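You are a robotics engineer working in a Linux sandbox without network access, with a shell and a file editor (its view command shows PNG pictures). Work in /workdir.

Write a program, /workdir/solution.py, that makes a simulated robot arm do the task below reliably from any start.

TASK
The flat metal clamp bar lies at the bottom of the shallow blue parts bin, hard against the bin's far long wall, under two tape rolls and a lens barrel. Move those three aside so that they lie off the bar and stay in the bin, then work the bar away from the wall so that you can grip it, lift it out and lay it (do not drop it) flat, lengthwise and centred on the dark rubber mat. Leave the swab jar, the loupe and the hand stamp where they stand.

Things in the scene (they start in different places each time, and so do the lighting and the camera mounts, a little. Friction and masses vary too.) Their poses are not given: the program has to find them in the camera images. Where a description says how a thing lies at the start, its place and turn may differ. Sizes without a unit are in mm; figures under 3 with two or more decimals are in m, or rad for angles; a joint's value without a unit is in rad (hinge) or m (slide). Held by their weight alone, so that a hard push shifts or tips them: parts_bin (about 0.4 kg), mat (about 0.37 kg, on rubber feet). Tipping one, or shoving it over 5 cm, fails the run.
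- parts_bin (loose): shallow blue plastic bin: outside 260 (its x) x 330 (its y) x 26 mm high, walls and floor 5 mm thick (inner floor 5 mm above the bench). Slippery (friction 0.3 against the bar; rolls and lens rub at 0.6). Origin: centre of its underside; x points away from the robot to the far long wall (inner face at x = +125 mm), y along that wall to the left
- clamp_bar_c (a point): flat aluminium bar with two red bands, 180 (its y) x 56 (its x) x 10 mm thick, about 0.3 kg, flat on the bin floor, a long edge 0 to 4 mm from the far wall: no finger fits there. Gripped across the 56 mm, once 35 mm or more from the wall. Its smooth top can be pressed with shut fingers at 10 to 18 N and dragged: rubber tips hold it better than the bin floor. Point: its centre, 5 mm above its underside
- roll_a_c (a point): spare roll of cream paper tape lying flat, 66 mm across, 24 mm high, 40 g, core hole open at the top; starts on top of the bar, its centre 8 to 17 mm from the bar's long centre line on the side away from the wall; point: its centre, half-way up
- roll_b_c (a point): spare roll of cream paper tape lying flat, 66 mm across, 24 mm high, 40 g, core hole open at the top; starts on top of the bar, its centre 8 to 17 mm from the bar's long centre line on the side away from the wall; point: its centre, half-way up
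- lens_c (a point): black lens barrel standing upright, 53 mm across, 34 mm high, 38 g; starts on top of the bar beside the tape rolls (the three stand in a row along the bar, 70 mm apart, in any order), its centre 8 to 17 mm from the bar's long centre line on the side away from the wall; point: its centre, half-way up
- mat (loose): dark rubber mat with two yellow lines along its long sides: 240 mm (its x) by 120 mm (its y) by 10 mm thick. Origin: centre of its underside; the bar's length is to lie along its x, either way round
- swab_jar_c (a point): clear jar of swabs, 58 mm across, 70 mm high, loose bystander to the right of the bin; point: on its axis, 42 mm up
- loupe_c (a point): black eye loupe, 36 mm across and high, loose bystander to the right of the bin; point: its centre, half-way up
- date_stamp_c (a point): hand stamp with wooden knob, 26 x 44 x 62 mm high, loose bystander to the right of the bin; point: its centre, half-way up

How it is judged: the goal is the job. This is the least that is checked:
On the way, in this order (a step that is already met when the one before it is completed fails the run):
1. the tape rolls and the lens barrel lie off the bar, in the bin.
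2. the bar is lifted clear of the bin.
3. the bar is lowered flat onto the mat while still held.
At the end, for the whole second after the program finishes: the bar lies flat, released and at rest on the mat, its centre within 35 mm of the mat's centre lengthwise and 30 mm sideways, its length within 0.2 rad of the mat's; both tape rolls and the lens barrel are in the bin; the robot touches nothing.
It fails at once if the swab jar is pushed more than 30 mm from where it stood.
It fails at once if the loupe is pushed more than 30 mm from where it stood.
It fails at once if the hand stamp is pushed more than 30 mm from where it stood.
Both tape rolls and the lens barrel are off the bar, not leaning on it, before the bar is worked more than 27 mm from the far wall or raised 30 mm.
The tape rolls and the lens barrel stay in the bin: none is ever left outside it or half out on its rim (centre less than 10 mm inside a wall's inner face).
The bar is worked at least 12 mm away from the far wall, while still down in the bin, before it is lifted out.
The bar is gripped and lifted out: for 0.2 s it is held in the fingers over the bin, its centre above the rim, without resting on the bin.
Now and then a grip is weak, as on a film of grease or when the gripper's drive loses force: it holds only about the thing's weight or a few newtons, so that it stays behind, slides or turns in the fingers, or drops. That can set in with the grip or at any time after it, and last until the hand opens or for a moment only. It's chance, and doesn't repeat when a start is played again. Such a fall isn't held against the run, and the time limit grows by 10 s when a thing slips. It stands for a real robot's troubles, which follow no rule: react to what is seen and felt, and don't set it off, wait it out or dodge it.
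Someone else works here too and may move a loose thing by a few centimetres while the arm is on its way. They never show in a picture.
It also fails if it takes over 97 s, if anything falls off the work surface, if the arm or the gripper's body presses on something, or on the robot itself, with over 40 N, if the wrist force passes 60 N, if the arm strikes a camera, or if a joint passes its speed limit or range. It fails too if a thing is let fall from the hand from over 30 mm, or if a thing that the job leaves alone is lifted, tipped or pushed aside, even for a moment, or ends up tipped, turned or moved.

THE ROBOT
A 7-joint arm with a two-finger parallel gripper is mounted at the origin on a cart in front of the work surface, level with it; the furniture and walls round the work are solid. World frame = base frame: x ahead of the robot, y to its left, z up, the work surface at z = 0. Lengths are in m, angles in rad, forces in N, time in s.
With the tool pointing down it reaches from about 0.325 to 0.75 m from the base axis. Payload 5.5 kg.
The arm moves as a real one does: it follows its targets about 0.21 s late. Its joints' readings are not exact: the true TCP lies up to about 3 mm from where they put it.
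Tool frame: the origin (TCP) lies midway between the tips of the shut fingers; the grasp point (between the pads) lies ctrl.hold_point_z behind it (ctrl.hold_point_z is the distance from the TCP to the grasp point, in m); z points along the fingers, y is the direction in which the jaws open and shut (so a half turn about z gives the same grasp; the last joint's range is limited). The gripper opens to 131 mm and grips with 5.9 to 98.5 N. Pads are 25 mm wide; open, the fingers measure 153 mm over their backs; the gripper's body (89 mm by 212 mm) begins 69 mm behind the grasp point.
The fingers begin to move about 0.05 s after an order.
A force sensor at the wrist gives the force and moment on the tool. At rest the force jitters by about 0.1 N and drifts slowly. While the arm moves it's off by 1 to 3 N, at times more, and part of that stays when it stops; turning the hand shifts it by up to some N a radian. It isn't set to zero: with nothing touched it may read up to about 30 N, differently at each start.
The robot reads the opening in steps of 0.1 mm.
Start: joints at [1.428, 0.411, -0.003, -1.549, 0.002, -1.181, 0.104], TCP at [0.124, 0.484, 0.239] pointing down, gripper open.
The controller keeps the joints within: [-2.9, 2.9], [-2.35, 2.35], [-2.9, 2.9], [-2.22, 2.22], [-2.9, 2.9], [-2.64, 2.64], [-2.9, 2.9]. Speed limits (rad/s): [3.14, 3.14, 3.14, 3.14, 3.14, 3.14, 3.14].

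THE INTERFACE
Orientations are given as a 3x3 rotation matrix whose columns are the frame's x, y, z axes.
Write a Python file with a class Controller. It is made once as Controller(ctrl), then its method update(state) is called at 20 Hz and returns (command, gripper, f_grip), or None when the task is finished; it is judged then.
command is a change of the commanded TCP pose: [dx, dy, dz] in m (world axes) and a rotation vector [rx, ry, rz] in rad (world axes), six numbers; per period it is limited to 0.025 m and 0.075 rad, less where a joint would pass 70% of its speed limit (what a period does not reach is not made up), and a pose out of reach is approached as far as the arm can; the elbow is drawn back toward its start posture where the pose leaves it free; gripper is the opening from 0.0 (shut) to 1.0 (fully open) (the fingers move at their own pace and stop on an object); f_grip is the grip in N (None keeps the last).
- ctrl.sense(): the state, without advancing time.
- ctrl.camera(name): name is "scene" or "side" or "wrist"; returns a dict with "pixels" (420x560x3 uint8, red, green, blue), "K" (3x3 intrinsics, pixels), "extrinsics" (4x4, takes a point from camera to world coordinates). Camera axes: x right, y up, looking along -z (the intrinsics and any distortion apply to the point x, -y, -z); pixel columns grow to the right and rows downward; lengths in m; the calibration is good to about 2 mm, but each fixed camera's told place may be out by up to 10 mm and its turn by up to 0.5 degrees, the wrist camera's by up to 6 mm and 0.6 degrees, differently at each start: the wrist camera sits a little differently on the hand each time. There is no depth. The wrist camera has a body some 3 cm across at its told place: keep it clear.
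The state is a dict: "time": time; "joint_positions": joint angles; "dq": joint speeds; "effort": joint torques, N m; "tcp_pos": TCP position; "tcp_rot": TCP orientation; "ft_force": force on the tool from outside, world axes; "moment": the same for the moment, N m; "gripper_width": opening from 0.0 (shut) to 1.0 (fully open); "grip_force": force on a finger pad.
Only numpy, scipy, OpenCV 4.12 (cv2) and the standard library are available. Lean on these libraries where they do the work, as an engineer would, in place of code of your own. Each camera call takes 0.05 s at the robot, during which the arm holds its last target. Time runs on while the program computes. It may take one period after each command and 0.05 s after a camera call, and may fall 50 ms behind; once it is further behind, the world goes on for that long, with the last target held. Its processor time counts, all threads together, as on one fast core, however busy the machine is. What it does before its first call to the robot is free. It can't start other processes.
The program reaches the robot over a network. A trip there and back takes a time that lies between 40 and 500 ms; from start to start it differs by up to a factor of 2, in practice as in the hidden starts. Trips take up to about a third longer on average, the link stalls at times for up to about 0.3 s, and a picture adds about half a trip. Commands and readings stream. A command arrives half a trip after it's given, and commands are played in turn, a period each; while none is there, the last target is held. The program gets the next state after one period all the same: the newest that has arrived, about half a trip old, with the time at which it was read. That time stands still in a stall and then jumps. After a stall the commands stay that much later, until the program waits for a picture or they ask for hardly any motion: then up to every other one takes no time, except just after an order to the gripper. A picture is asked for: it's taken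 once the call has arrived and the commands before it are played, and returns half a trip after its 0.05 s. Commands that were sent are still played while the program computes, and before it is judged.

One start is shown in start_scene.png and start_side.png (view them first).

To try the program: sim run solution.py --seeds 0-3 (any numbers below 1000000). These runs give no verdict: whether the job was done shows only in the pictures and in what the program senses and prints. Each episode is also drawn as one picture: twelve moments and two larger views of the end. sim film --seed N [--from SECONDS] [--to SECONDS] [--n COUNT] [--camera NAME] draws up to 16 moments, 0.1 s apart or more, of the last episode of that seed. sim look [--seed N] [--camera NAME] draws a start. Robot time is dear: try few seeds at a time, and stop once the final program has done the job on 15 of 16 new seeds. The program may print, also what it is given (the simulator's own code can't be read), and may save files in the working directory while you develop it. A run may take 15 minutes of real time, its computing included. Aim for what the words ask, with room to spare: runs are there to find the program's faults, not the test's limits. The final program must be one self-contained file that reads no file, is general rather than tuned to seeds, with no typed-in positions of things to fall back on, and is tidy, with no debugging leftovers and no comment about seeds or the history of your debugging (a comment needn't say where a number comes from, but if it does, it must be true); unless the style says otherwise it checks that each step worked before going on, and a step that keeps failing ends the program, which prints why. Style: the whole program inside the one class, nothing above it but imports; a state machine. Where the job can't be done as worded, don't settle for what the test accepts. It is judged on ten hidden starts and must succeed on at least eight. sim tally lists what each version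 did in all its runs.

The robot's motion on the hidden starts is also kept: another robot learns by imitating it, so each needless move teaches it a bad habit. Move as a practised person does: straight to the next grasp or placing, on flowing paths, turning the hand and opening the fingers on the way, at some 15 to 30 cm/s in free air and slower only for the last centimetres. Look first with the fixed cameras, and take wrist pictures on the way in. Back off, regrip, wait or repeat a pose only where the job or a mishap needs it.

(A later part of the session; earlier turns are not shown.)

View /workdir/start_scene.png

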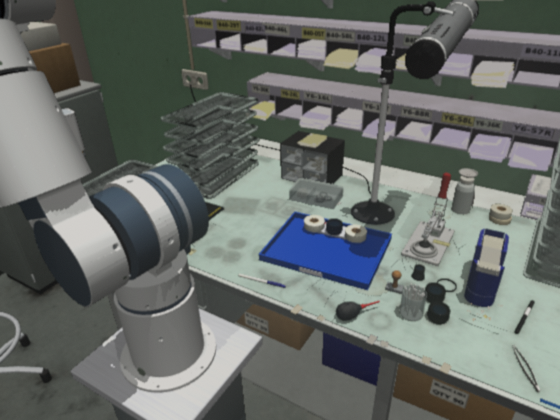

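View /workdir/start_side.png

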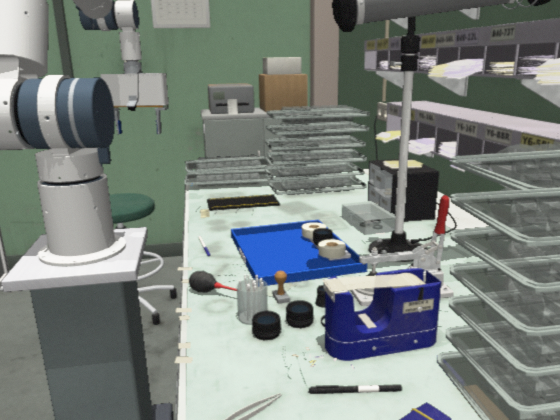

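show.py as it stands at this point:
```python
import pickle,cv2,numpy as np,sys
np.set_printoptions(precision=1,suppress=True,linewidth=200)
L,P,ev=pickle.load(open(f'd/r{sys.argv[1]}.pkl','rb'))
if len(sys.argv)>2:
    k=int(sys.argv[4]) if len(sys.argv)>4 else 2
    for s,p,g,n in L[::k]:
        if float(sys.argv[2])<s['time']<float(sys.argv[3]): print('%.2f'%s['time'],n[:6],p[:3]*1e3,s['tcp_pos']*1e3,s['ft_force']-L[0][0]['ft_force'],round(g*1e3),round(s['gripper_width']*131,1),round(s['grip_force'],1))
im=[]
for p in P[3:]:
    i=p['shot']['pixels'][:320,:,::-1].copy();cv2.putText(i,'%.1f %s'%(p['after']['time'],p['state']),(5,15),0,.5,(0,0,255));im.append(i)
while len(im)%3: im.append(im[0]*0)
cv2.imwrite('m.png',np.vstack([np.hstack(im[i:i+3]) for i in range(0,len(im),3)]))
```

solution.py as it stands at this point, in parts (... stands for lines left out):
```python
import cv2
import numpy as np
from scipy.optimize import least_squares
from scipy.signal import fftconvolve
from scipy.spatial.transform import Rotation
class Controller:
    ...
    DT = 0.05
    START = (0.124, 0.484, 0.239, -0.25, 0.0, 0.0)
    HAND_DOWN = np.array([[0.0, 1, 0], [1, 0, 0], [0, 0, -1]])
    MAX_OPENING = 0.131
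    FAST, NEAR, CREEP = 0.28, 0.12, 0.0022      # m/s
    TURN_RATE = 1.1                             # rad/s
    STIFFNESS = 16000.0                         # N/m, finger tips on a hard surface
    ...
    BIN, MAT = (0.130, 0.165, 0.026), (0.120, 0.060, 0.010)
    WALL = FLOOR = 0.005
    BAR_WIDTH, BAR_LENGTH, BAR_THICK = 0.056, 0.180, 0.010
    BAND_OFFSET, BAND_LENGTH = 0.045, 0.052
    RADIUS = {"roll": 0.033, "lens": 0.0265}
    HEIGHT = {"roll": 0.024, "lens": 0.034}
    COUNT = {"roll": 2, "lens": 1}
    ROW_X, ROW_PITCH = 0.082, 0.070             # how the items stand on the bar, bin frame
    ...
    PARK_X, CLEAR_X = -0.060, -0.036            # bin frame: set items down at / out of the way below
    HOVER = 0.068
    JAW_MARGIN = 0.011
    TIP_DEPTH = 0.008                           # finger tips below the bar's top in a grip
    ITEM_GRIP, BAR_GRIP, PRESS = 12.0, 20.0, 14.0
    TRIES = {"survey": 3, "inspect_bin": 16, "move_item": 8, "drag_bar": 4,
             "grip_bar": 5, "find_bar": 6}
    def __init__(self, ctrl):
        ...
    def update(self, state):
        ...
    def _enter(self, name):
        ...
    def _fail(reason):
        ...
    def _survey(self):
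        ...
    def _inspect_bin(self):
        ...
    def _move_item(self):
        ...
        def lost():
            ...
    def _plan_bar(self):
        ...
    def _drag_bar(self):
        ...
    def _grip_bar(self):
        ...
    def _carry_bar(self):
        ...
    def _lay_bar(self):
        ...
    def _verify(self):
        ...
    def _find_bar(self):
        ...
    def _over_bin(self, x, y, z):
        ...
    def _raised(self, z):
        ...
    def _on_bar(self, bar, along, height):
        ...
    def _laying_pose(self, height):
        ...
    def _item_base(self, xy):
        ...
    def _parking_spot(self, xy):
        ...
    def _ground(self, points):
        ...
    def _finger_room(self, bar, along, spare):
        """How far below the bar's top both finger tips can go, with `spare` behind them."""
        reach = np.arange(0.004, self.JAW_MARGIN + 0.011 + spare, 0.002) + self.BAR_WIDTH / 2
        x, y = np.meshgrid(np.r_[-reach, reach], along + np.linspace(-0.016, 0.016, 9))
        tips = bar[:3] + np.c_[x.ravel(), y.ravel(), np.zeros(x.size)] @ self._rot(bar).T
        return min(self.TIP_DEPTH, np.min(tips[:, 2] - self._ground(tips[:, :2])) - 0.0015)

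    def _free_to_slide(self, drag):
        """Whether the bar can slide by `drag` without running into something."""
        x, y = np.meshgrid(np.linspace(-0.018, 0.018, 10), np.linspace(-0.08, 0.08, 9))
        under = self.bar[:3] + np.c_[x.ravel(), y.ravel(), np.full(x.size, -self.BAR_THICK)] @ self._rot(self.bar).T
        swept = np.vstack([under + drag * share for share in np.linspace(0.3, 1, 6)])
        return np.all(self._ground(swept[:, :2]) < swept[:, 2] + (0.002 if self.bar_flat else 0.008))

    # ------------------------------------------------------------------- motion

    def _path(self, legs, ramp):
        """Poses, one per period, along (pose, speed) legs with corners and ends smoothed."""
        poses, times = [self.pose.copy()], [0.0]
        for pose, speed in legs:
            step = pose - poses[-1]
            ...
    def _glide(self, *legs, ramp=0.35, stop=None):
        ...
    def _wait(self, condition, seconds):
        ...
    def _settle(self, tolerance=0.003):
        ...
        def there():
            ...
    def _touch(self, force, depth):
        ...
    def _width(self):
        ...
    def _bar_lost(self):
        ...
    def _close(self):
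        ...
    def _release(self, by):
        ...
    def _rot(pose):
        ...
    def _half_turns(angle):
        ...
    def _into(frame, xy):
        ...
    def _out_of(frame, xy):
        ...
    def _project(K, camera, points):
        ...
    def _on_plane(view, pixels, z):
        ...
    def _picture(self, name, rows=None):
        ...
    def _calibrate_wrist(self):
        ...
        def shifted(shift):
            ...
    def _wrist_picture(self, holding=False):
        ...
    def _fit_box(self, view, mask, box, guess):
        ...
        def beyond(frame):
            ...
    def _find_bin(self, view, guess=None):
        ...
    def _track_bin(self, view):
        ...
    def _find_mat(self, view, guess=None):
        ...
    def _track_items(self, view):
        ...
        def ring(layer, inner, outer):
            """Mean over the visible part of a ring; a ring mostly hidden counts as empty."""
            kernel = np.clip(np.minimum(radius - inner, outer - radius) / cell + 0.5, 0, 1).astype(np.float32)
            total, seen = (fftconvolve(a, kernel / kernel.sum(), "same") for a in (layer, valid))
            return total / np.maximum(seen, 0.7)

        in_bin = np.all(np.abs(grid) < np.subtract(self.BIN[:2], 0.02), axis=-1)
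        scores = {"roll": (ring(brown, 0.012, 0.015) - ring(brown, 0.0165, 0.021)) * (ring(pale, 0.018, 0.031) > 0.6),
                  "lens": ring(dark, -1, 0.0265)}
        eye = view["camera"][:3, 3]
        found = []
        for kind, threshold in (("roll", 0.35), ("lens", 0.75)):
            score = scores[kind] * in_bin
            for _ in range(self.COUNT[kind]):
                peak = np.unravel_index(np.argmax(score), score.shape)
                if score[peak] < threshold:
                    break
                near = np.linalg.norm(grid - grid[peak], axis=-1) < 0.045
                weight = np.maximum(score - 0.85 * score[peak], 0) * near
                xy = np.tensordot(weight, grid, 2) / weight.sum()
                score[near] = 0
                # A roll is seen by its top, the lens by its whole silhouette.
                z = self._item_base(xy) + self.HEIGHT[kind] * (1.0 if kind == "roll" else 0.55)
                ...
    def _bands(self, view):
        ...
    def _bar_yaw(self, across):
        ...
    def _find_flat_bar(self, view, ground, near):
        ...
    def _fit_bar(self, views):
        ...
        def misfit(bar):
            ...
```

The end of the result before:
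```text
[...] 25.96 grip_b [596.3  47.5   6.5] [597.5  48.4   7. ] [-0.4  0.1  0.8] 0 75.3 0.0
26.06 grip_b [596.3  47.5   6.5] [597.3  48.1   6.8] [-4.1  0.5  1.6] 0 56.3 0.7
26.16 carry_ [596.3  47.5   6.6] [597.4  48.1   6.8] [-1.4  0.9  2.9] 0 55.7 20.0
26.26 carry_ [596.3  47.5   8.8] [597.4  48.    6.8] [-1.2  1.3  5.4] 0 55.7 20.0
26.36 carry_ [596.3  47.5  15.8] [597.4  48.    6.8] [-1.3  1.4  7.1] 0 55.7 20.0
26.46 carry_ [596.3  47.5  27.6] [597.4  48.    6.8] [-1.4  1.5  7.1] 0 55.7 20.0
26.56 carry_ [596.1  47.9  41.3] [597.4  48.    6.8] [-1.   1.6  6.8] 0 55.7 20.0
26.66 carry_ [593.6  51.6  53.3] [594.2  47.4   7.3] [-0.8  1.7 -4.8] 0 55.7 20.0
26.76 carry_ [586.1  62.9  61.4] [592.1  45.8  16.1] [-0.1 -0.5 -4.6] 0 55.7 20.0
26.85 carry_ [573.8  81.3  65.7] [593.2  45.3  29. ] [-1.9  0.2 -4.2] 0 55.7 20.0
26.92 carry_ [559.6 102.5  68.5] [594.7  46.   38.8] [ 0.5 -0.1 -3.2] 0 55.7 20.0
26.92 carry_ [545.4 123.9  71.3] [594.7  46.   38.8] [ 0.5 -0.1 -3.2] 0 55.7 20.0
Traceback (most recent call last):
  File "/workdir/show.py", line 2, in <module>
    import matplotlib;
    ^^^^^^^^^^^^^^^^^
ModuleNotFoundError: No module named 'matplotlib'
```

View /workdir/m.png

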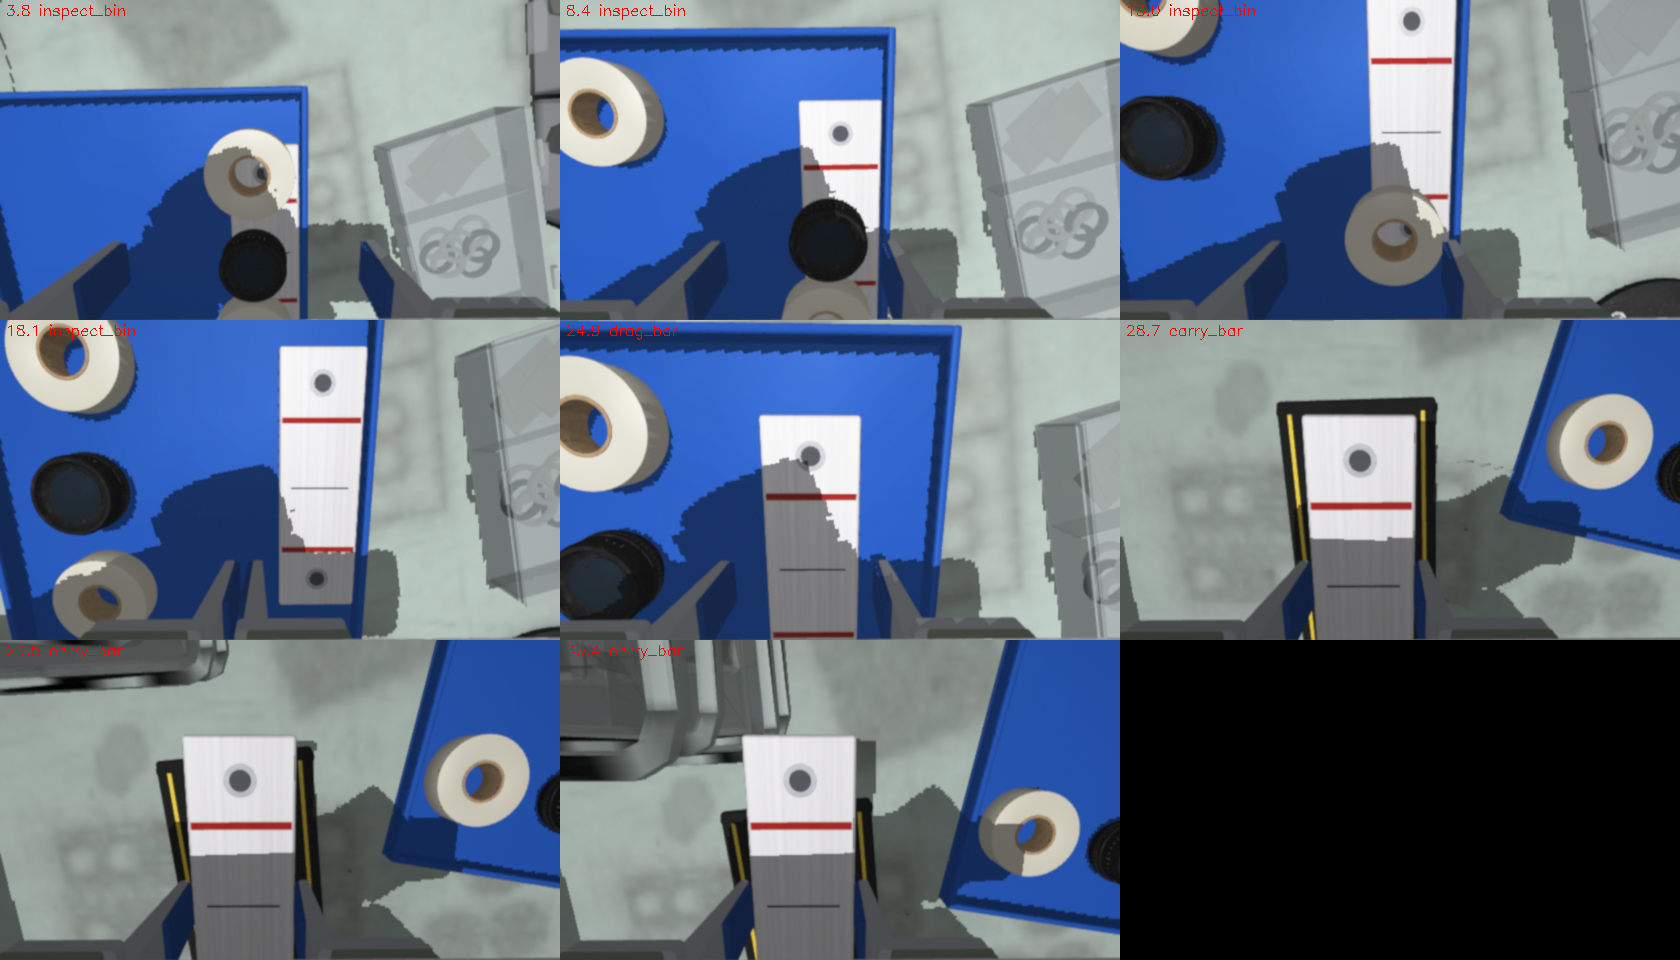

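```bash
cd /workdir; cat > j.py <<'E'
import pickle,numpy as np,sys
np.set_printoptions(precision=1,suppress=True,linewidth=200)
L,P,ev=pickle.load(open(f'd/r{sys.argv[1]}.pkl','rb'))
q0=None
for s,p,g,n in L[::int(sys.argv[4])]:
    if float(sys.argv[2])<s['time']<float(sys.argv[3]):
        if q0 is None:q0=s['joint_positions']
        print('%.2f'%s['time'],p[[0,2]]*1e3,s['tcp_pos'][[0,2]]*1e3,(s['ft_force']-L[0][0]['ft_force'])[[0,2]],((s['joint_positions']-q0)*1e3)[[1,3,5]],s['effort'][[1,3,5]])
E
python3 j.py 442904 24 28.5 2; echo; python3 j.py 442904 4.8 6.6 1; echo;  python3 j.py 442904 33 35.5 2
```

```text
24.09 [591.5  17.1] [591.9  17.6] [1.9 0.3] [0. 0. 0.] [-55.2   8.9   2.2]
24.19 [591.5  16.9] [591.8  17.3] [1.9 0.6] [ 0.4 -0.2  0.4] [-55.2   8.9   2.2]
24.29 [591.5  16.7] [591.7  17. ] [1.9 0.5] [ 0.7 -0.4  0.9] [-55.2   9.    2.1]
24.38 [591.5  16.4] [591.7  16.8] [1.8 0.3] [ 1.  -0.6  1.3] [-55.2   8.9   2.1]
24.49 [591.5  16.2] [591.6  16.6] [2.  0.3] [ 1.4 -0.7  1.8] [-55.2   8.9   2.1]
24.59 [591.5  16. ] [591.6  16.4] [1.9 0.2] [ 1.7 -0.9  2.2] [-55.2   8.9   2.2]
24.68 [591.5  15.8] [591.6  16.2] [2.  0.5] [ 2.  -1.   2.6] [-55.2   8.9   2.2]
24.79 [591.5  15.6] [591.6  15.9] [2.  0.4] [ 2.3 -1.2  3.1] [-55.2   8.9   2.2]
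24.89 [591.5  15.3] [591.6  15.7] [1.9 0.5] [ 2.6 -1.3  3.5] [-55.3   8.8   2.2]
24.99 [591.5  15.1] [591.5  15.5] [2.1 0.3] [ 2.9 -1.4  3.9] [-55.3   8.9   2.2]
25.08 [591.5  14.9] [591.5  15.3] [2.2 0.5] [ 3.2 -1.5  4.3] [-55.2   8.9   2.1]
25.19 [591.5  14.7] [591.5  15.1] [2.2 0.5] [ 3.6 -1.7  4.8] [-55.2   8.9   2.1]
25.29 [591.5  14.5] [591.5  14.8] [2.2 0.7] [ 3.9 -1.8  5.2] [-55.3   8.9   2.1]
25.38 [591.5  14.2] [591.5  14.6] [2.  0.5] [ 4.2 -1.9  5.6] [-55.2   8.9   2.2]
25.49 [591.5  14.2] [591.5  14.6] [1.3 3.3] [ 4.3 -1.9  5.7] [-54.    8.6   2.3]
25.59 [591.5  14.2] [591.5  14.5] [0.4 6. ] [ 4.3 -1.9  5.8] [-52.6   8.4   2.8]
25.69 [591.5  14.2] [591.5  14.5] [-0.   8.3] [ 4.4 -1.9  5.8] [-51.7   8.2   2.9]
25.79 [591.5  14.2] [591.5  14.5] [-0.3  9. ] [ 4.4 -1.9  5.8] [-51.3   8.1   3. ]
25.89 [591.5  14.2] [591.5  14.5] [-0.4  9.3] [ 4.4 -1.9  5.9] [-51.1   8.1   3. ]
25.99 [591.5  14.2] [591.5  14.5] [-0.4  9.6] [ 4.4 -1.9  5.9] [-51.3   8.    3.1]
26.09 [591.4  14.2] [591.5  14.5] [-0.5  9.7] [ 4.3 -2.   5.9] [-51.4   8.1   3.1]
26.19 [590.4  14.2] [591.5  14.5] [-0.5  9.7] [ 4.3 -2.   6. ] [-51.5   8.    3.1]
26.29 [588.1  14.1] [591.5  14.5] [-0.5 10. ] [ 4.3 -2.   6. ] [-52.1   7.9   3.1]
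26.39 [584.6  14.1] [591.5  14.5] [-0.5 11.9] [ 4.2 -2.4  6.4] [-56.2   6.9   3.1]
26.48 [580.6  14.1] [591.5  14.5] [-0.3 18.5] [ 3.7 -3.6  8. ] [-67.4   4.7   3. ]
26.58 [576.7  14.2] [591.4  14.4] [ 0.  34.3] [ 2.6 -6.7 11.9] [-90.    0.2   2.8]
26.68 [572.7  14.4] [591.4  14.3] [ 2.9 42.1] [  0.5 -12.   18.5] [-90.6  -4.1   1.7]
26.78 [568.7  14.6] [591.3  14.4] [11.9 31.3] [ -4.  -22.4  31.6] [-89.9  -6.1  -1.7]
26.80 [564.8  14.7] [591.2  14.4] [13.2 29.4] [ -4.8 -24.2  33.7] [-90.3  -6.5  -2.3]
26.99 [560.8  14.8] [583.6  14.4] [11.9 28.5] [-14.7 -49.1  47.9] [-87.7  -3.7  -1.6]
27.09 [556.8  14.9] [580.5  14.4] [11.6 27.7] [-18.6 -58.7  52.9] [-89.8  -4.5  -1.4]
27.19 [552.9  15. ] [578.1  14.4] [12.  27.6] [-22.1 -67.4  58.6] [-92.1  -5.8  -1.5]
27.29 [549.4  15.1] [574.6  14.4] [11.5 27.1] [-26.6 -78.6  65. ] [-91.2  -5.2  -1.4]
27.39 [547.1  15.2] [570.7  14.4] [11.3 26.6] [-31.7 -91.   72. ] [-90.8  -4.8  -1.3]
27.49 [546.1  15.2] [566.7  14.4] [11. 26.] [ -36.8 -103.8   79.4] [-90.7  -4.6  -1.2]
27.59 [545.9  15.3] [562.6  14.4] [11.1 25.4] [ -41.9 -116.5   86.7] [-90.1  -3.9  -1.2]
27.68 [545.9  15.4] [559.4  14.5] [11. 25.] [ -45.9 -126.4   92.2] [-89.2  -3.3  -1.1]
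27.79 [545.9  15.5] [555.8  14.5] [10.2 24.3] [ -50.1 -137.1   98.1] [-88.4  -2.4  -1. ]
27.88 [545.9  16.3] [554.   14.5] [10.4 23.2] [ -52.2 -142.2  100.8] [-88.8  -2.2  -0.9]
27.99 [545.9  20.2] [553.   14.5] [10.2 22.6] [ -53.2 -145.   102.3] [-89.8  -2.4  -0.9]
28.08 [545.9  25.6] [552.5  14.5] [10.3 22. ] [ -53.6 -145.9  102.6] [-91.7  -2.4  -0.9]
28.19 [545.9  28.3] [551.6  14.5] [ 8.5 15.9] [ -54.2 -147.2  102. ] [-98.9  -0.3  -3.2]
28.28 [545.9  28.6] [548.4  14.7] [3.4 1.9] [ -55.8 -149.9   97.3] [-109.3    5.7   -3.1]
28.35 [545.9  28.6] [545.   15.7] [ 1.6 -0.5] [ -58.6 -151.8   89.4] [-117.9   10.4   -1.7]
28.49 [545.9  28.6] [544.9  22.6] [2.4 0.9] [ -70.8 -151.4   78.6] [-99.2  15.2  -2. ]

4.82 [566.7  30.5] [567.   30.6] [1.9 0.5] [0. 0. 0.] [-52.8   8.8   2.2]
4.88 [566.7  30.5] [567.1  30.6] [1.7 2. ] [ 0.  -0.1  0.2] [-52.3   8.5   2.3]
4.92 [566.6  30.6] [567.1  30.6] [1.4 3.2] [ 0.1 -0.2  0.3] [-51.4   8.4   2.3]
4.97 [566.5  31.2] [567.1  30.6] [1.4 3.5] [ 0.  -0.3  0.4] [-51.    8.2   2.3]
5.02 [566.2  32.5] [567.1  30.6] [1.3 4.1] [ 0.  -0.3  0.5] [-50.7   8.1   2.4]
5.08 [565.3  34.4] [567.1  30.6] [1.3 4.8] [ 0.  -0.4  0.6] [-50.3   7.9   2.2]
5.11 [562.7  36.6] [567.1  30.6] [1.4 5.2] [ 0.  -0.5  0.6] [-50.3   7.8   2.3]
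5.17 [557.5  38.4] [567.1  30.6] [1.5 5.4] [-0.  -0.6  0.8] [-52.4   7.6   2.1]
5.22 [549.6  39.4] [567.1  30.5] [1.8 5.7] [-0.  -0.7  0.8] [-59.4   7.4   1.6]
5.28 [539.3  39.6] [567.1  30.5] [2.4 6.2] [-0.1 -0.8  1. ] [-74.2   6.6   0.8]
5.33 [527.7  39.4] [567.   30.5] [3.2 7.8] [-0.2 -1.2  1.3] [-100.1    4.4   -0. ]
5.38 [515.7  39.1] [566.5  30.5] [5.3 9.7] [-0.8 -2.8  1.8] [-119.9    0.2    0.2]
5.42 [503.7  38.7] [563.7  30.6] [4.3 4.8] [-3.6 -9.   2. ] [-125.1   -2.1    1.8]
5.47 [491.7  38.4] [559.7  30.8] [2.9 0.2] [ -8.1 -19.    4.2] [-129.4   -1.1    2.7]
5.53 [479.8  38. ] [552.7  31.5] [3. 0.] [-18.1 -39.9  12.9] [-127.9    0.7    3. ]
5.57 [467.8  37.7] [546.9  32.5] [3.9 0.6] [-27.7 -58.9  22.9] [-121.9    0.4    2.8]
5.62 [456.1  37.2] [537.2  33.5] [2.2 0.3] [-42.7 -90.6  40.6] [-114.6    0.7    2.7]
5.67 [445.4  36.5] [527.4  34. ] [2.6 0. ] [ -56.4 -121.5   58. ] [-111.4    2.1    2.6]
5.72 [436.6  35.3] [516.9  34.2] [ 2.1 -0.2] [ -70.5 -154.3   76.9] [-108.4    2.7    2.6]
5.78 [430.4  33.4] [505.8  34.3] [ 2.  -0.3] [ -84.6 -188.2   96.7] [-106.     3.2    2.5]
5.82 [426.5  30.9] [496.4  34.3] [ 1.6 -0.6] [ -96.4 -216.8  113.6] [-104.     3.3    2.5]
5.88 [424.2  28.1] [483.   34.3] [1.8 0.1] [-112.5 -256.8  137.4] [-99.6   4.1   2.4]
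5.92 [422.7  25.3] [471.7  34.1] [ 1.  -0.8] [-125.8 -290.2  157.6] [-93.6   5.4   2.4]
5.97 [421.6  23.1] [460.9  33.8] [ 0.2 -0.1] [-137.8 -321.5  176.9] [-86.1   7.1   2.4]
6.03 [420.8  21.6] [451.3  33.2] [1.4 0.4] [-147.6 -349.4  195. ] [-79.1   8.5   2.5]
6.08 [420.4  20.8] [443.3  32.1] [1.3 1. ] [-154.6 -372.9  211.6] [-75.1   9.1   2.4]
6.12 [420.3  20.5] [437.   30.5] [1.1 0.2] [-158.5 -391.6  226.6] [-75.3   8.8   2.4]
6.17 [420.3  20.5] [432.9  28.8] [1.3 0.2] [-159.6 -404.   237.9] [-79.7   8.2   2.3]
6.22 [420.3  20.5] [429.   26.6] [1.2 0.2] [-159.2 -415.5  249.9] [-74.7   7.4   2.1]
6.28 [420.3  20.5] [426.2  24.9] [ 1.1 -0.2] [-159.3 -425.4  261.3] [-62.8   7.    2.1]
6.33 [420.3  20.5] [425.   24.1] [ 1.5 -0.2] [-159.5 -431.   269.1] [-53.4   5.8   1.9]
6.38 [420.3  20.5] [424.1  23.3] [ 1.3 -0.4] [-159.3 -435.   274.7] [-45.2   5.3   2. ]
6.42 [420.3  20.5] [423.5  23. ] [1.8 0.1] [-159.4 -437.7  278.4] [-37.4   5.1   2.1]
6.47 [420.3  20.5] [423.2  22.7] [ 1.9 -0.1] [-159.4 -439.1  280.7] [-32.1   4.6   2.1]
6.53 [420.3  20.5] [422.9  22.4] [2.2 0.2] [-159.  -440.3  282.7] [-33.3   4.1   2. ]
6.58 [420.3  20.5] [422.4  21.9] [1.9 0. ] [-157.9 -440.9  283.7] [-35.5   3.9   2.1]

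33.12 [398.7  94.6] [402.   99.5] [-7.9 -3.7] [0. 0. 0.] [-62.9  26.7  -2.1]
33.23 [398.2  84.6] [401.2  99. ] [-7.8 -3. ] [-0.   0.2 -0.2] [-50.8  27.3  -2.2]
33.32 [397.3  66.9] [400.3  98.4] [-7.8 -3.2] [-0.   0.4 -0.2] [-48.   23.6  -0.9]
33.42 [396.5  50.4] [399.5  97. ] [-8.7 -2.7] [0.4 0.2 1.9] [-38.2   6.9   3.7]
33.52 [396.2  39.9] [399.6  90.2] [-8.6 -1.9] [ 6.1 -7.  21.9] [-28.    5.1   2.5]
33.62 [396.2  32.6] [397.9  75.8] [-7.9 -2.8] [ 21.4 -23.2  50.8] [-40.4   9.7   2.6]
33.72 [396.2  25.6] [396.7  61.4] [-8.  -3.5] [ 38.4 -36.5  80.1] [-53.4   9.9   2.2]
33.83 [396.2  19. ] [396.   47.5] [-7.3 -3.9] [ 54.6 -48.8 110.4] [-57.5   9.    2.1]
33.92 [396.2  14.5] [396.3  38.2] [-8.3 -3.3] [ 64.5 -58.1 132.7] [-53.4   8.6   2.2]
34.02 [396.2  13.2] [396.6  30.6] [-7.9 -3.8] [ 72.4 -65.8 151.7] [-50.9   8.    2.2]
34.12 [396.2  13.1] [396.5  23.6] [-7.7 -3.9] [ 79.8 -72.7 168.1] [-53.9   7.9   2.2]
34.22 [396.2  13.1] [396.3  18.3] [-8.1 -3.9] [ 85.  -78.2 179.9] [-58.2   8.    2. ]
34.31 [396.2  13.1] [396.2  15.2] [-8.2 -3.7] [ 87.1 -82.6 187.9] [-58.2   7.8   2.1]
34.42 [396.2  12.9] [396.4  13.3] [-7.7 -3.4] [ 86.9 -86.8 194. ] [-71.5   7.    2.1]
34.52 [396.2  12.4] [396.2  12.4] [-10.1  10. ] [ 86.  -89.5 196. ] [-92.4   5.4   2.9]
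34.62 [396.2  12.4] [396.3  11.9] [-12.3  22.1] [ 85.2 -91.  197.2] [-98.7   3.1   3.4]
34.73 [396.2  14.4] [395.7  10.1] [-10.3  16.3] [ 85.3 -96.6 198.9] [-110.     7.8    3. ]
34.82 [396.2  24.4] [395.7  10.3] [-11.8  21.3] [  82.6 -101.6  198.3] [-100.6   10.2    4.8]
34.92 [396.2  42.4] [395.8  10.4] [-9.7 15.8] [  80.  -104.1  199.4] [-103.6    9.2    5.3]
35.02 [396.2  62.4] [395.8  10.8] [-8.3 -0.5] [  76.6 -104.9  202.2] [-121.     8.1    0.7]
35.12 [396.2  81.7] [395.5  16.8] [-7.1 -0.5] [  63.8 -104.9  194.2] [-134.3   11.8   -3.5]
35.23 [396.2  95.2] [394.5  30.9] [-8.6  0.2] [  37.4 -105.1  166.2] [-120.8   26.2   -2.8]
35.33 [396.2  99.7] [394.5  48.9] [-7.1  0.1] [   5.5 -100.5  132.1] [-108.    25.6   -2.7]
35.42 [396.2 100. ] [395.3  67.4] [-6.9  1.5] [-25.5 -92.   95.6] [-98.5  24.7  -2.2]
```

```bash
cd /workdir; python3 - <<'E'
s=open('solution.py').read()
# planner fixes
s=s.replace("np.arange(0.004, self.JAW_MARGIN","np.arange(0.002, self.JAW_MARGIN")
a=s.index('        x, y = np.meshgrid(np.linspace(-0.018');b=s.index('    # ------------------------------------------------------------------- motion')
s=s[:a]+'''        axes = self._rot(self.bar)
        lead = np.sign(drag @ axes[:, 0]) * self.BAR_WIDTH / 2
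        edge = self.bar[:3] + np.array([(lead, y, -self.BAR_THICK) for y in np.linspace(-0.08, 0.08, 9)]) @ axes.T
        swept = np.vstack([edge + drag * share for share in np.linspace(0, 1, 30)])
        return np.all(self._ground(swept[:, :2]) < swept[:, 2] + (0.002 if self.bar_flat else 0.008))

'''+s[b:]
s=s.replace("else 0.55)","else 0.75)")
open('solution.py','w').write(s)
E
cat > exp.py <<'E'
B2=Controller
class Controller(B2):
    def _drag_bar(self):
        self.opening, self.grip, self.open_above = 0.0, 30.0, None
        top=self.bar[2]; home=np.r_[self.bar[:2], top + 0.0035, self.bar[3], 0, 0]
        for ff,tff,v,ramp,tau in [(.0016,.35,.04,.5,.9),(.0016,.7,.03,1.,.7),(.0012,.25,.03,.5,.6),(.002,.35,.05,.6,.7),(.0016,.5,.03,.6,.6)]:
          for sg in (1,-1):
            spot=home+(sg<0)*np.r_[self.drag,0,0,0]; above=spot.copy(); above[2]+=.015
            yield from self._glide((above,.2),(spot,.08)); yield from self._settle(.0015)
            zero = self.now["ft_force"][2]
            yield from self._touch(zero + 1.5, 0.010)
            home[2]=self.pose[2]+.002
            path = self._path([(self.pose + np.r_[self.drag*(sg if sg>0 else -.85), 0, 0, 0], v)], ramp); F=[];l=0
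            for i,pose in enumerate([*path, *[path[-1]] * 3]):
                f=self.now["ft_force"][2] - zero; F.append(round(f))
                u=min(1,(i+1)*.05/tff);u=u*u*(3-2*u)
                self.pose[:2] = pose[:2]
                self.pose[2] += (f-14)*(i>8) / self.STIFFNESS * self.DT / tau + (u-l)*ff*(sg>0); l=u
                yield
            print(sg,ff,tff,v,ramp,tau,F)
            yield from self._glide((self._raised(top + 0.014), 0.08))
        return 'done'
QUIET=True
E
cat solution.py devtail.py exp.py > dev.py; sim run dev.py --seeds 2-3
```

```text
seed 2: ran (60.06 s)
  peaks (forces smoothed over 0.04 s; joint_speed as a share of its limit): {'wrist_N': 27.57, 'joint_speed': 0.26}; upsets: ['mat was moved 19 mm at 2.1 s']
  printed:
    1 0.0016 0.35 0.04 0.5 0.9 [2, 3, 3, 3, 3, 7, 7, 7, 8, 9, 12, 17, 24, 29, 25, 21, 21, 22, 21, 20, 20, 19, 20, 20, 20, 19, 19, 19, 19, 18, 19, 18, 18, 17, 17]
    -1 0.0016 0.35 0.04 0.5 0.9 [2, 3, 5, 6, 8, 9, 10, 11, 15, 20, 24, 25, 23, 21, 19, 19, 20, 20, 20, 19, 19, 19, 19, 19, 19, 19, 20, 20, 20, 20, 20]
    1 0.0016 0.7 0.03 1.0 0.7 [3, 3, 5, 6, 7, 8, 8, 8, 8, 8, 8, 10, 12, 15, 20, 27, 29, 26, 23, 20, 19, 19, 19, 18, 18, 18, 18, 17, 17, 18, 18, 17, 17, 17, 16, 17, 16, 17, 17, 16, 16, 16, 15, 15, 15, 16, 16, 15, 15, 15, 15, 15]
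    -1 0.0016 0.7 0.03 1.0 0.7 [2, 2, 3, 5, 7, 7, 8, 8, 9, 10, 11, 13, 16, 20, 22, 24, 25, 24, 24, 23, 22, 20, 20, 20, 20, 19, 19, 19, 19, 19, 18, 18, 18, 18, 18, 18, 18, 18, 18, 18, 18, 18, 18, 18, 18, 18, 17]
    1 0.0012 0.25 0.03 0.5 0.6 [3, 4, 5, 6, 7, 7, 7, 7, 8, 11, 17, 26, 29, 26, 23, 19, 19, 19, 19, 19, 19, 19, 18, 18, 18, 18, 18, 18, 18, 17, 17, 17, 18, 18, 17, 17, 17, 17, 17, 17, 16, 16]
    -1 0.0012 0.25 0.03 0.5 0.6 [2, 3, 4, 5, 7, 8, 9, 11, 15, 20, 23, 24, 22, 21, 22, 21, 19, 19, 19, 19, 18, 18, 18, 18, 18, 18, 18, 17, 17, 18, 18, 18, 18, 18, 18, 18, 18]
    1 0.002 0.35 0.05 0.6 0.7 [3, 4, 5, 7, 8, 8, 8, 8, 8, 11, 18, 26, 24, 19, 18, 17, 17, 17, 16, 15, 15, 15, 16, 16, 15, 15, 15, 15, 14, 15, 14, 14]
    -1 0.002 0.35 0.05 0.6 0.7 [2, 2, 3, 5, 6, 7, 9, 11, 15, 20, 22, 22, 21, 20, 18, 18, 19, 19, 19, 19, 19, 19, 19, 19, 20, 19, 20, 21, 20]
    1 0.0016 0.5 0.03 0.6 0.6 [2, 2, 3, 5, 5, 6, 6, 6, 6, 9, 14, 21, 26, 24, 20, 18, 17, 18, 17, 17, 17, 16, 16, 16, 16, 16, 16, 16, 16, 15, 15, 15, 15, 15, 15, 15, 15, 15, 15, 15, 15, 15, 14, 14]
    -1 0.0016 0.5 0.03 0.6 0.6 [2, 4, 4, 6, 7, 8, 9, 10, 12, 16, 21, 23, 24, 22, 22, 22, 21, 20, 20, 20, 19, 19, 19, 19, 19, 19, 19, 18, 18, 18, 18, 18, 18, 18, 18, 18, 18, 18, 18]
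    tag 466752 visits {'inspect_bin': 4, 'move_item': 3}
seed 3: ran (60.71 s, 0.05 s of it while the program computed)
  peaks (forces smoothed over 0.04 s; joint_speed as a share of its limit): {'wrist_N': 29.47, 'joint_speed': 0.27}; upsets: ['mat was moved 25 mm at 2.0 s']
  printed:
    1 0.0016 0.35 0.04 0.5 0.9 [3, 4, 5, 7, 8, 9, 9, 11, 13, 18, 23, 31, 28, 23, 23, 24, 23, 23, 23, 23, 23, 22, 22, 21, 21, 21, 21, 20, 20, 20, 20, 20, 19]
    -1 0.0016 0.35 0.04 0.5 0.9 [2, 4, 6, 7, 9, 10, 11, 12, 15, 20, 26, 28, 25, 25, 24, 23, 20, 20, 20, 19, 19, 19, 19, 19, 19, 19, 20, 20, 20, 20]
    1 0.0016 0.7 0.03 1.0 0.7 [2, 3, 5, 6, 7, 8, 8, 8, 8, 8, 8, 9, 12, 15, 20, 23, 30, 28, 24, 21, 21, 20, 21, 21, 20, 20, 20, 20, 20, 20, 19, 19, 19, 18, 18, 18, 18, 18, 17, 17, 17, 17, 17, 17, 17, 16, 16, 16, 16, 16]
    -1 0.0016 0.7 0.03 1.0 0.7 [2, 4, 5, 7, 9, 10, 10, 11, 11, 12, 13, 15, 18, 20, 25, 27, 28, 26, 26, 26, 25, 23, 22, 20, 18, 18, 17, 17, 17, 17, 17, 17, 17, 17, 17, 17, 17, 17, 17, 17, 17, 17, 17, 17, 16, 16]
    1 0.0012 0.25 0.03 0.5 0.6 [2, 4, 5, 6, 7, 8, 8, 8, 8, 10, 14, 18, 29, 30, 27, 24, 23, 23, 23, 23, 22, 22, 21, 21, 21, 20, 20, 20, 20, 19, 19, 19, 19, 18, 18, 18, 18, 17, 17, 17]
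    -1 0.0012 0.25 0.03 0.5 0.6 [2, 4, 5, 7, 8, 10, 10, 12, 14, 17, 22, 26, 27, 25, 24, 24, 24, 22, 20, 18, 18, 17, 16, 16, 16, 17, 16, 16, 16, 16, 16, 17, 17, 17, 17, 17]
    1 0.002 0.35 0.05 0.6 0.7 [2, 4, 5, 6, 8, 8, 8, 8, 8, 10, 15, 22, 26, 22, 19, 20, 20, 20, 20, 19, 19, 18, 18, 18, 17, 17, 17, 17, 17, 16, 16]
    -1 0.002 0.35 0.05 0.6 0.7 [2, 3, 5, 6, 8, 9, 10, 11, 13, 17, 21, 26, 27, 24, 23, 22, 19, 18, 18, 17, 18, 18, 18, 19, 19, 19, 19, 19, 19]
    1 0.0016 0.5 0.03 0.6 0.6 [2, 4, 5, 6, 8, 8, 8, 9, 9, 10, 12, 16, 22, 28, 28, 24, 21, 21, 22, 21, 22, 21, 20, 20, 20, 20, 19, 19, 19, 19, 18, 19, 18, 18, 17, 18, 17, 17, 17, 17, 16, 16]
    -1 0.0016 0.5 0.03 0.6 0.6 [2, 4, 5, 7, 8, 9, 10, 11, 12, 14, 17, 22, 26, 27, 26, 26, 24, 24, 23, 20, 19, 19, 17, 16, 16, 17, 17, 17, 17, 17, 17, 16, 16, 17, 17, 17, 17, 16]
    tag 455898 visits {'inspect_bin': 4, 'move_item': 3}
seed 2 drawn, picture: /workdir/pics/film_13_2.png
seed 3 drawn, picture: /workdir/pics/film_13_3.png
2 run
```

```bash
cd /workdir; python3 - <<'E'
s=open('exp.py').read()
a=s.index('[(.0016,.35');b=s.index(']:\n')
s=s[:a]+'[(.0028,.35,.04,.5,.4),(.0028,.2,.04,.7,.4),(.0035,.5,.04,.6,.4),(.002,.15,.03,1.,.3),(.003,.35,.06,.6,.4)'+s[b:]
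s=s.replace("print(sg,","if sg>0: print(sg,").replace("(i>8)","(i>12)")
open('exp.py','w').write(s)
E
cat solution.py devtail.py exp.py > dev.py; sim run dev.py --seeds 4-5
```

```text
seed 4: ran (64.58 s, 0.05 s of it while the program computed)
  peaks (forces smoothed over 0.04 s; joint_speed as a share of its limit): {'wrist_N': 27.28, 'joint_speed': 0.29}
  printed:
    1 0.0028 0.35 0.04 0.5 0.4 [3, 3, 5, 6, 7, 8, 8, 9, 11, 16, 23, 22, 18, 16, 16, 17, 16, 16, 16, 15, 15, 15, 15, 14, 15, 15, 14, 14, 15, 14, 14, 14, 14, 13]
    1 0.0028 0.2 0.04 0.7 0.4 [2, 3, 4, 6, 7, 7, 7, 7, 7, 7, 9, 12, 18, 16, 13, 12, 14, 13, 13, 13, 13, 13, 12, 13, 13, 12, 12, 13, 13, 13, 13, 12, 12, 12, 12, 12, 12, 12]
    1 0.0035 0.5 0.04 0.6 0.4 [3, 3, 5, 6, 8, 8, 8, 8, 8, 8, 11, 19, 21, 16, 12, 12, 11, 10, 11, 10, 9, 9, 10, 10, 9, 9, 10, 10, 9, 10, 10, 10, 9, 9, 10, 10]
    1 0.002 0.15 0.03 1.0 0.3 [2, 3, 4, 6, 7, 7, 7, 8, 8, 8, 8, 8, 8, 10, 14, 21, 23, 21, 18, 16, 16, 17, 17, 17, 15, 15, 15, 15, 14, 14, 14, 14, 14, 14, 14, 14, 14, 13, 14, 13, 13, 13, 13, 13, 13, 13, 13, 13, 13, 13, 13, 13]
    1 0.003 0.35 0.06 0.6 0.4 [2, 3, 4, 5, 7, 7, 7, 7, 8, 9, 18, 20, 15, 14, 13, 13, 13, 13, 13, 12, 12, 12, 12, 11, 12, 11, 11, 11, 11]
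    tag 449837 visits {'inspect_bin': 9, 'move_item': 3}
seed 5: ran (56.0 s)
  peaks (forces smoothed over 0.04 s; joint_speed as a share of its limit): {'wrist_N': 29.19, 'joint_speed': 0.27}
  printed:
    1 0.0028 0.35 0.04 0.5 0.4 [2, 2, 3, 4, 5, 6, 7, 9, 12, 17, 21, 17, 15, 16, 16, 15, 15, 15, 14, 14, 14, 13, 14, 14, 14, 14, 13, 14, 14, 13, 13, 13, 13]
    1 0.0028 0.2 0.04 0.7 0.4 [2, 3, 4, 5, 5, 6, 6, 6, 7, 7, 11, 16, 15, 13, 14, 15, 14, 14, 14, 13, 14, 13, 13, 13, 13, 13, 13, 13, 13, 13, 12, 13, 12, 13, 12, 13, 13]
    1 0.0035 0.5 0.04 0.6 0.4 [2, 3, 4, 6, 6, 6, 6, 7, 8, 11, 17, 19, 13, 12, 12, 12, 10, 10, 10, 10, 10, 9, 10, 10, 10, 10, 10, 10, 11, 9, 11, 10, 10, 9, 10]
    1 0.002 0.15 0.03 1.0 0.3 [2, 4, 4, 6, 7, 7, 7, 7, 7, 7, 7, 7, 8, 10, 16, 22, 22, 20, 18, 18, 17, 17, 17, 16, 16, 16, 15, 15, 15, 15, 15, 14, 14, 14, 14, 14, 14, 14, 14, 14, 14, 13, 13, 13, 13, 13, 13, 13, 13, 13]
    1 0.003 0.35 0.06 0.6 0.4 [2, 2, 4, 5, 6, 6, 6, 6, 7, 9, 16, 18, 13, 13, 13, 13, 13, 12, 12, 12, 12, 11, 11, 11, 11, 11, 10, 10]
    tag 451994 visits {'inspect_bin': 4, 'move_item': 2}
seed 4 drawn, picture: /workdir/pics/film_15_4.png
seed 5 drawn, picture: /workdir/pics/film_15_5.png
2 run
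```

```bash
cd /workdir; for t in 449837 451994; do python3 -c "
import pickle;print(*pickle.load(open('d/r$t.pkl','rb'))[2],sep='\n')"; python3 show.py $t; cp m.png m_$t.png; done; python3 -c "
import cv2,numpy as np;cv2.imwrite('m.png',np.vstack([cv2.imread('m_449837.png'),cv2.imread('m_451994.png')]))"
```

View /workdir/m.png

```text
3.8 inspect_bin bin[557, -95, -166] []
3.8 move_item bin[555, -101, -169] [('r', [87, 64])]
8.5 inspect_bin
8.5 move_item bin[574, 10, -171] [('r', [83, -119]), ('r', [-58, -37])]
12.6 inspect_bin
13.8 inspect_bin bin[573, 10, -171] [('r', [-59, -118]), ('r', [-58, -36])]
14.6 inspect_bin bin[572, -2, -160] [('r', [-59, -23]), ('r', [-61, -105])]
15.4 inspect_bin bin[569, -21, -164] [('r', [-59, -5]), ('r', [-60, -86])]
16.3 inspect_bin bin[567, -32, -158] [('r', [-61, -74]), ('r', [-59, 7])]
17.2 inspect_bin bin[564, -50, -161] [('r', [-59, 24]), ('r', [-60, -57]), ('l', [84, -128])]
17.2 move_item bin[561, -63, -166] [('r', [-59, -44]), ('r', [-58, 38]), ('l', [86, -115])]
21.2 inspect_bin
21.2 plan_bar bin[561, -63, -167] [('r', [-59, -44]), ('r', [-58, 38]), ('l', [-56, -121])]
21.2 drag_bar bar[647, -125, 15, -179, 0, 0] inbin[95, -47] drag[-43, 8, 0] at[0, 8] zerr0.0 flat1
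63.1 done mat[412, 345, -23] final[245, -464, 1415]
3.4 inspect_bin bin[522, -32, -68] []
3.4 move_item bin[515, -34, -85] [('r', [84, 73])]
7.9 inspect_bin
7.9 move_item bin[527, 90, -86] [('r', [83, -120]), ('r', [-60, -38])]
12.0 inspect_bin
13.1 inspect_bin bin[527, 93, -86] [('r', [-61, -119]), ('r', [-59, -41])]
13.1 plan_bar bin[527, 86, -89] [('r', [-61, -33]), ('r', [-62, -112]), ('l', [-95, 108])]
13.1 drag_bar bar[610, -40, 15, -111, 0, 0] inbin[94, -118] drag[-42, 5, 0] at[0, 8] zerr0.0 flat1
54.4 done mat[437, 229, 30] final[165, -274, 1430]
```

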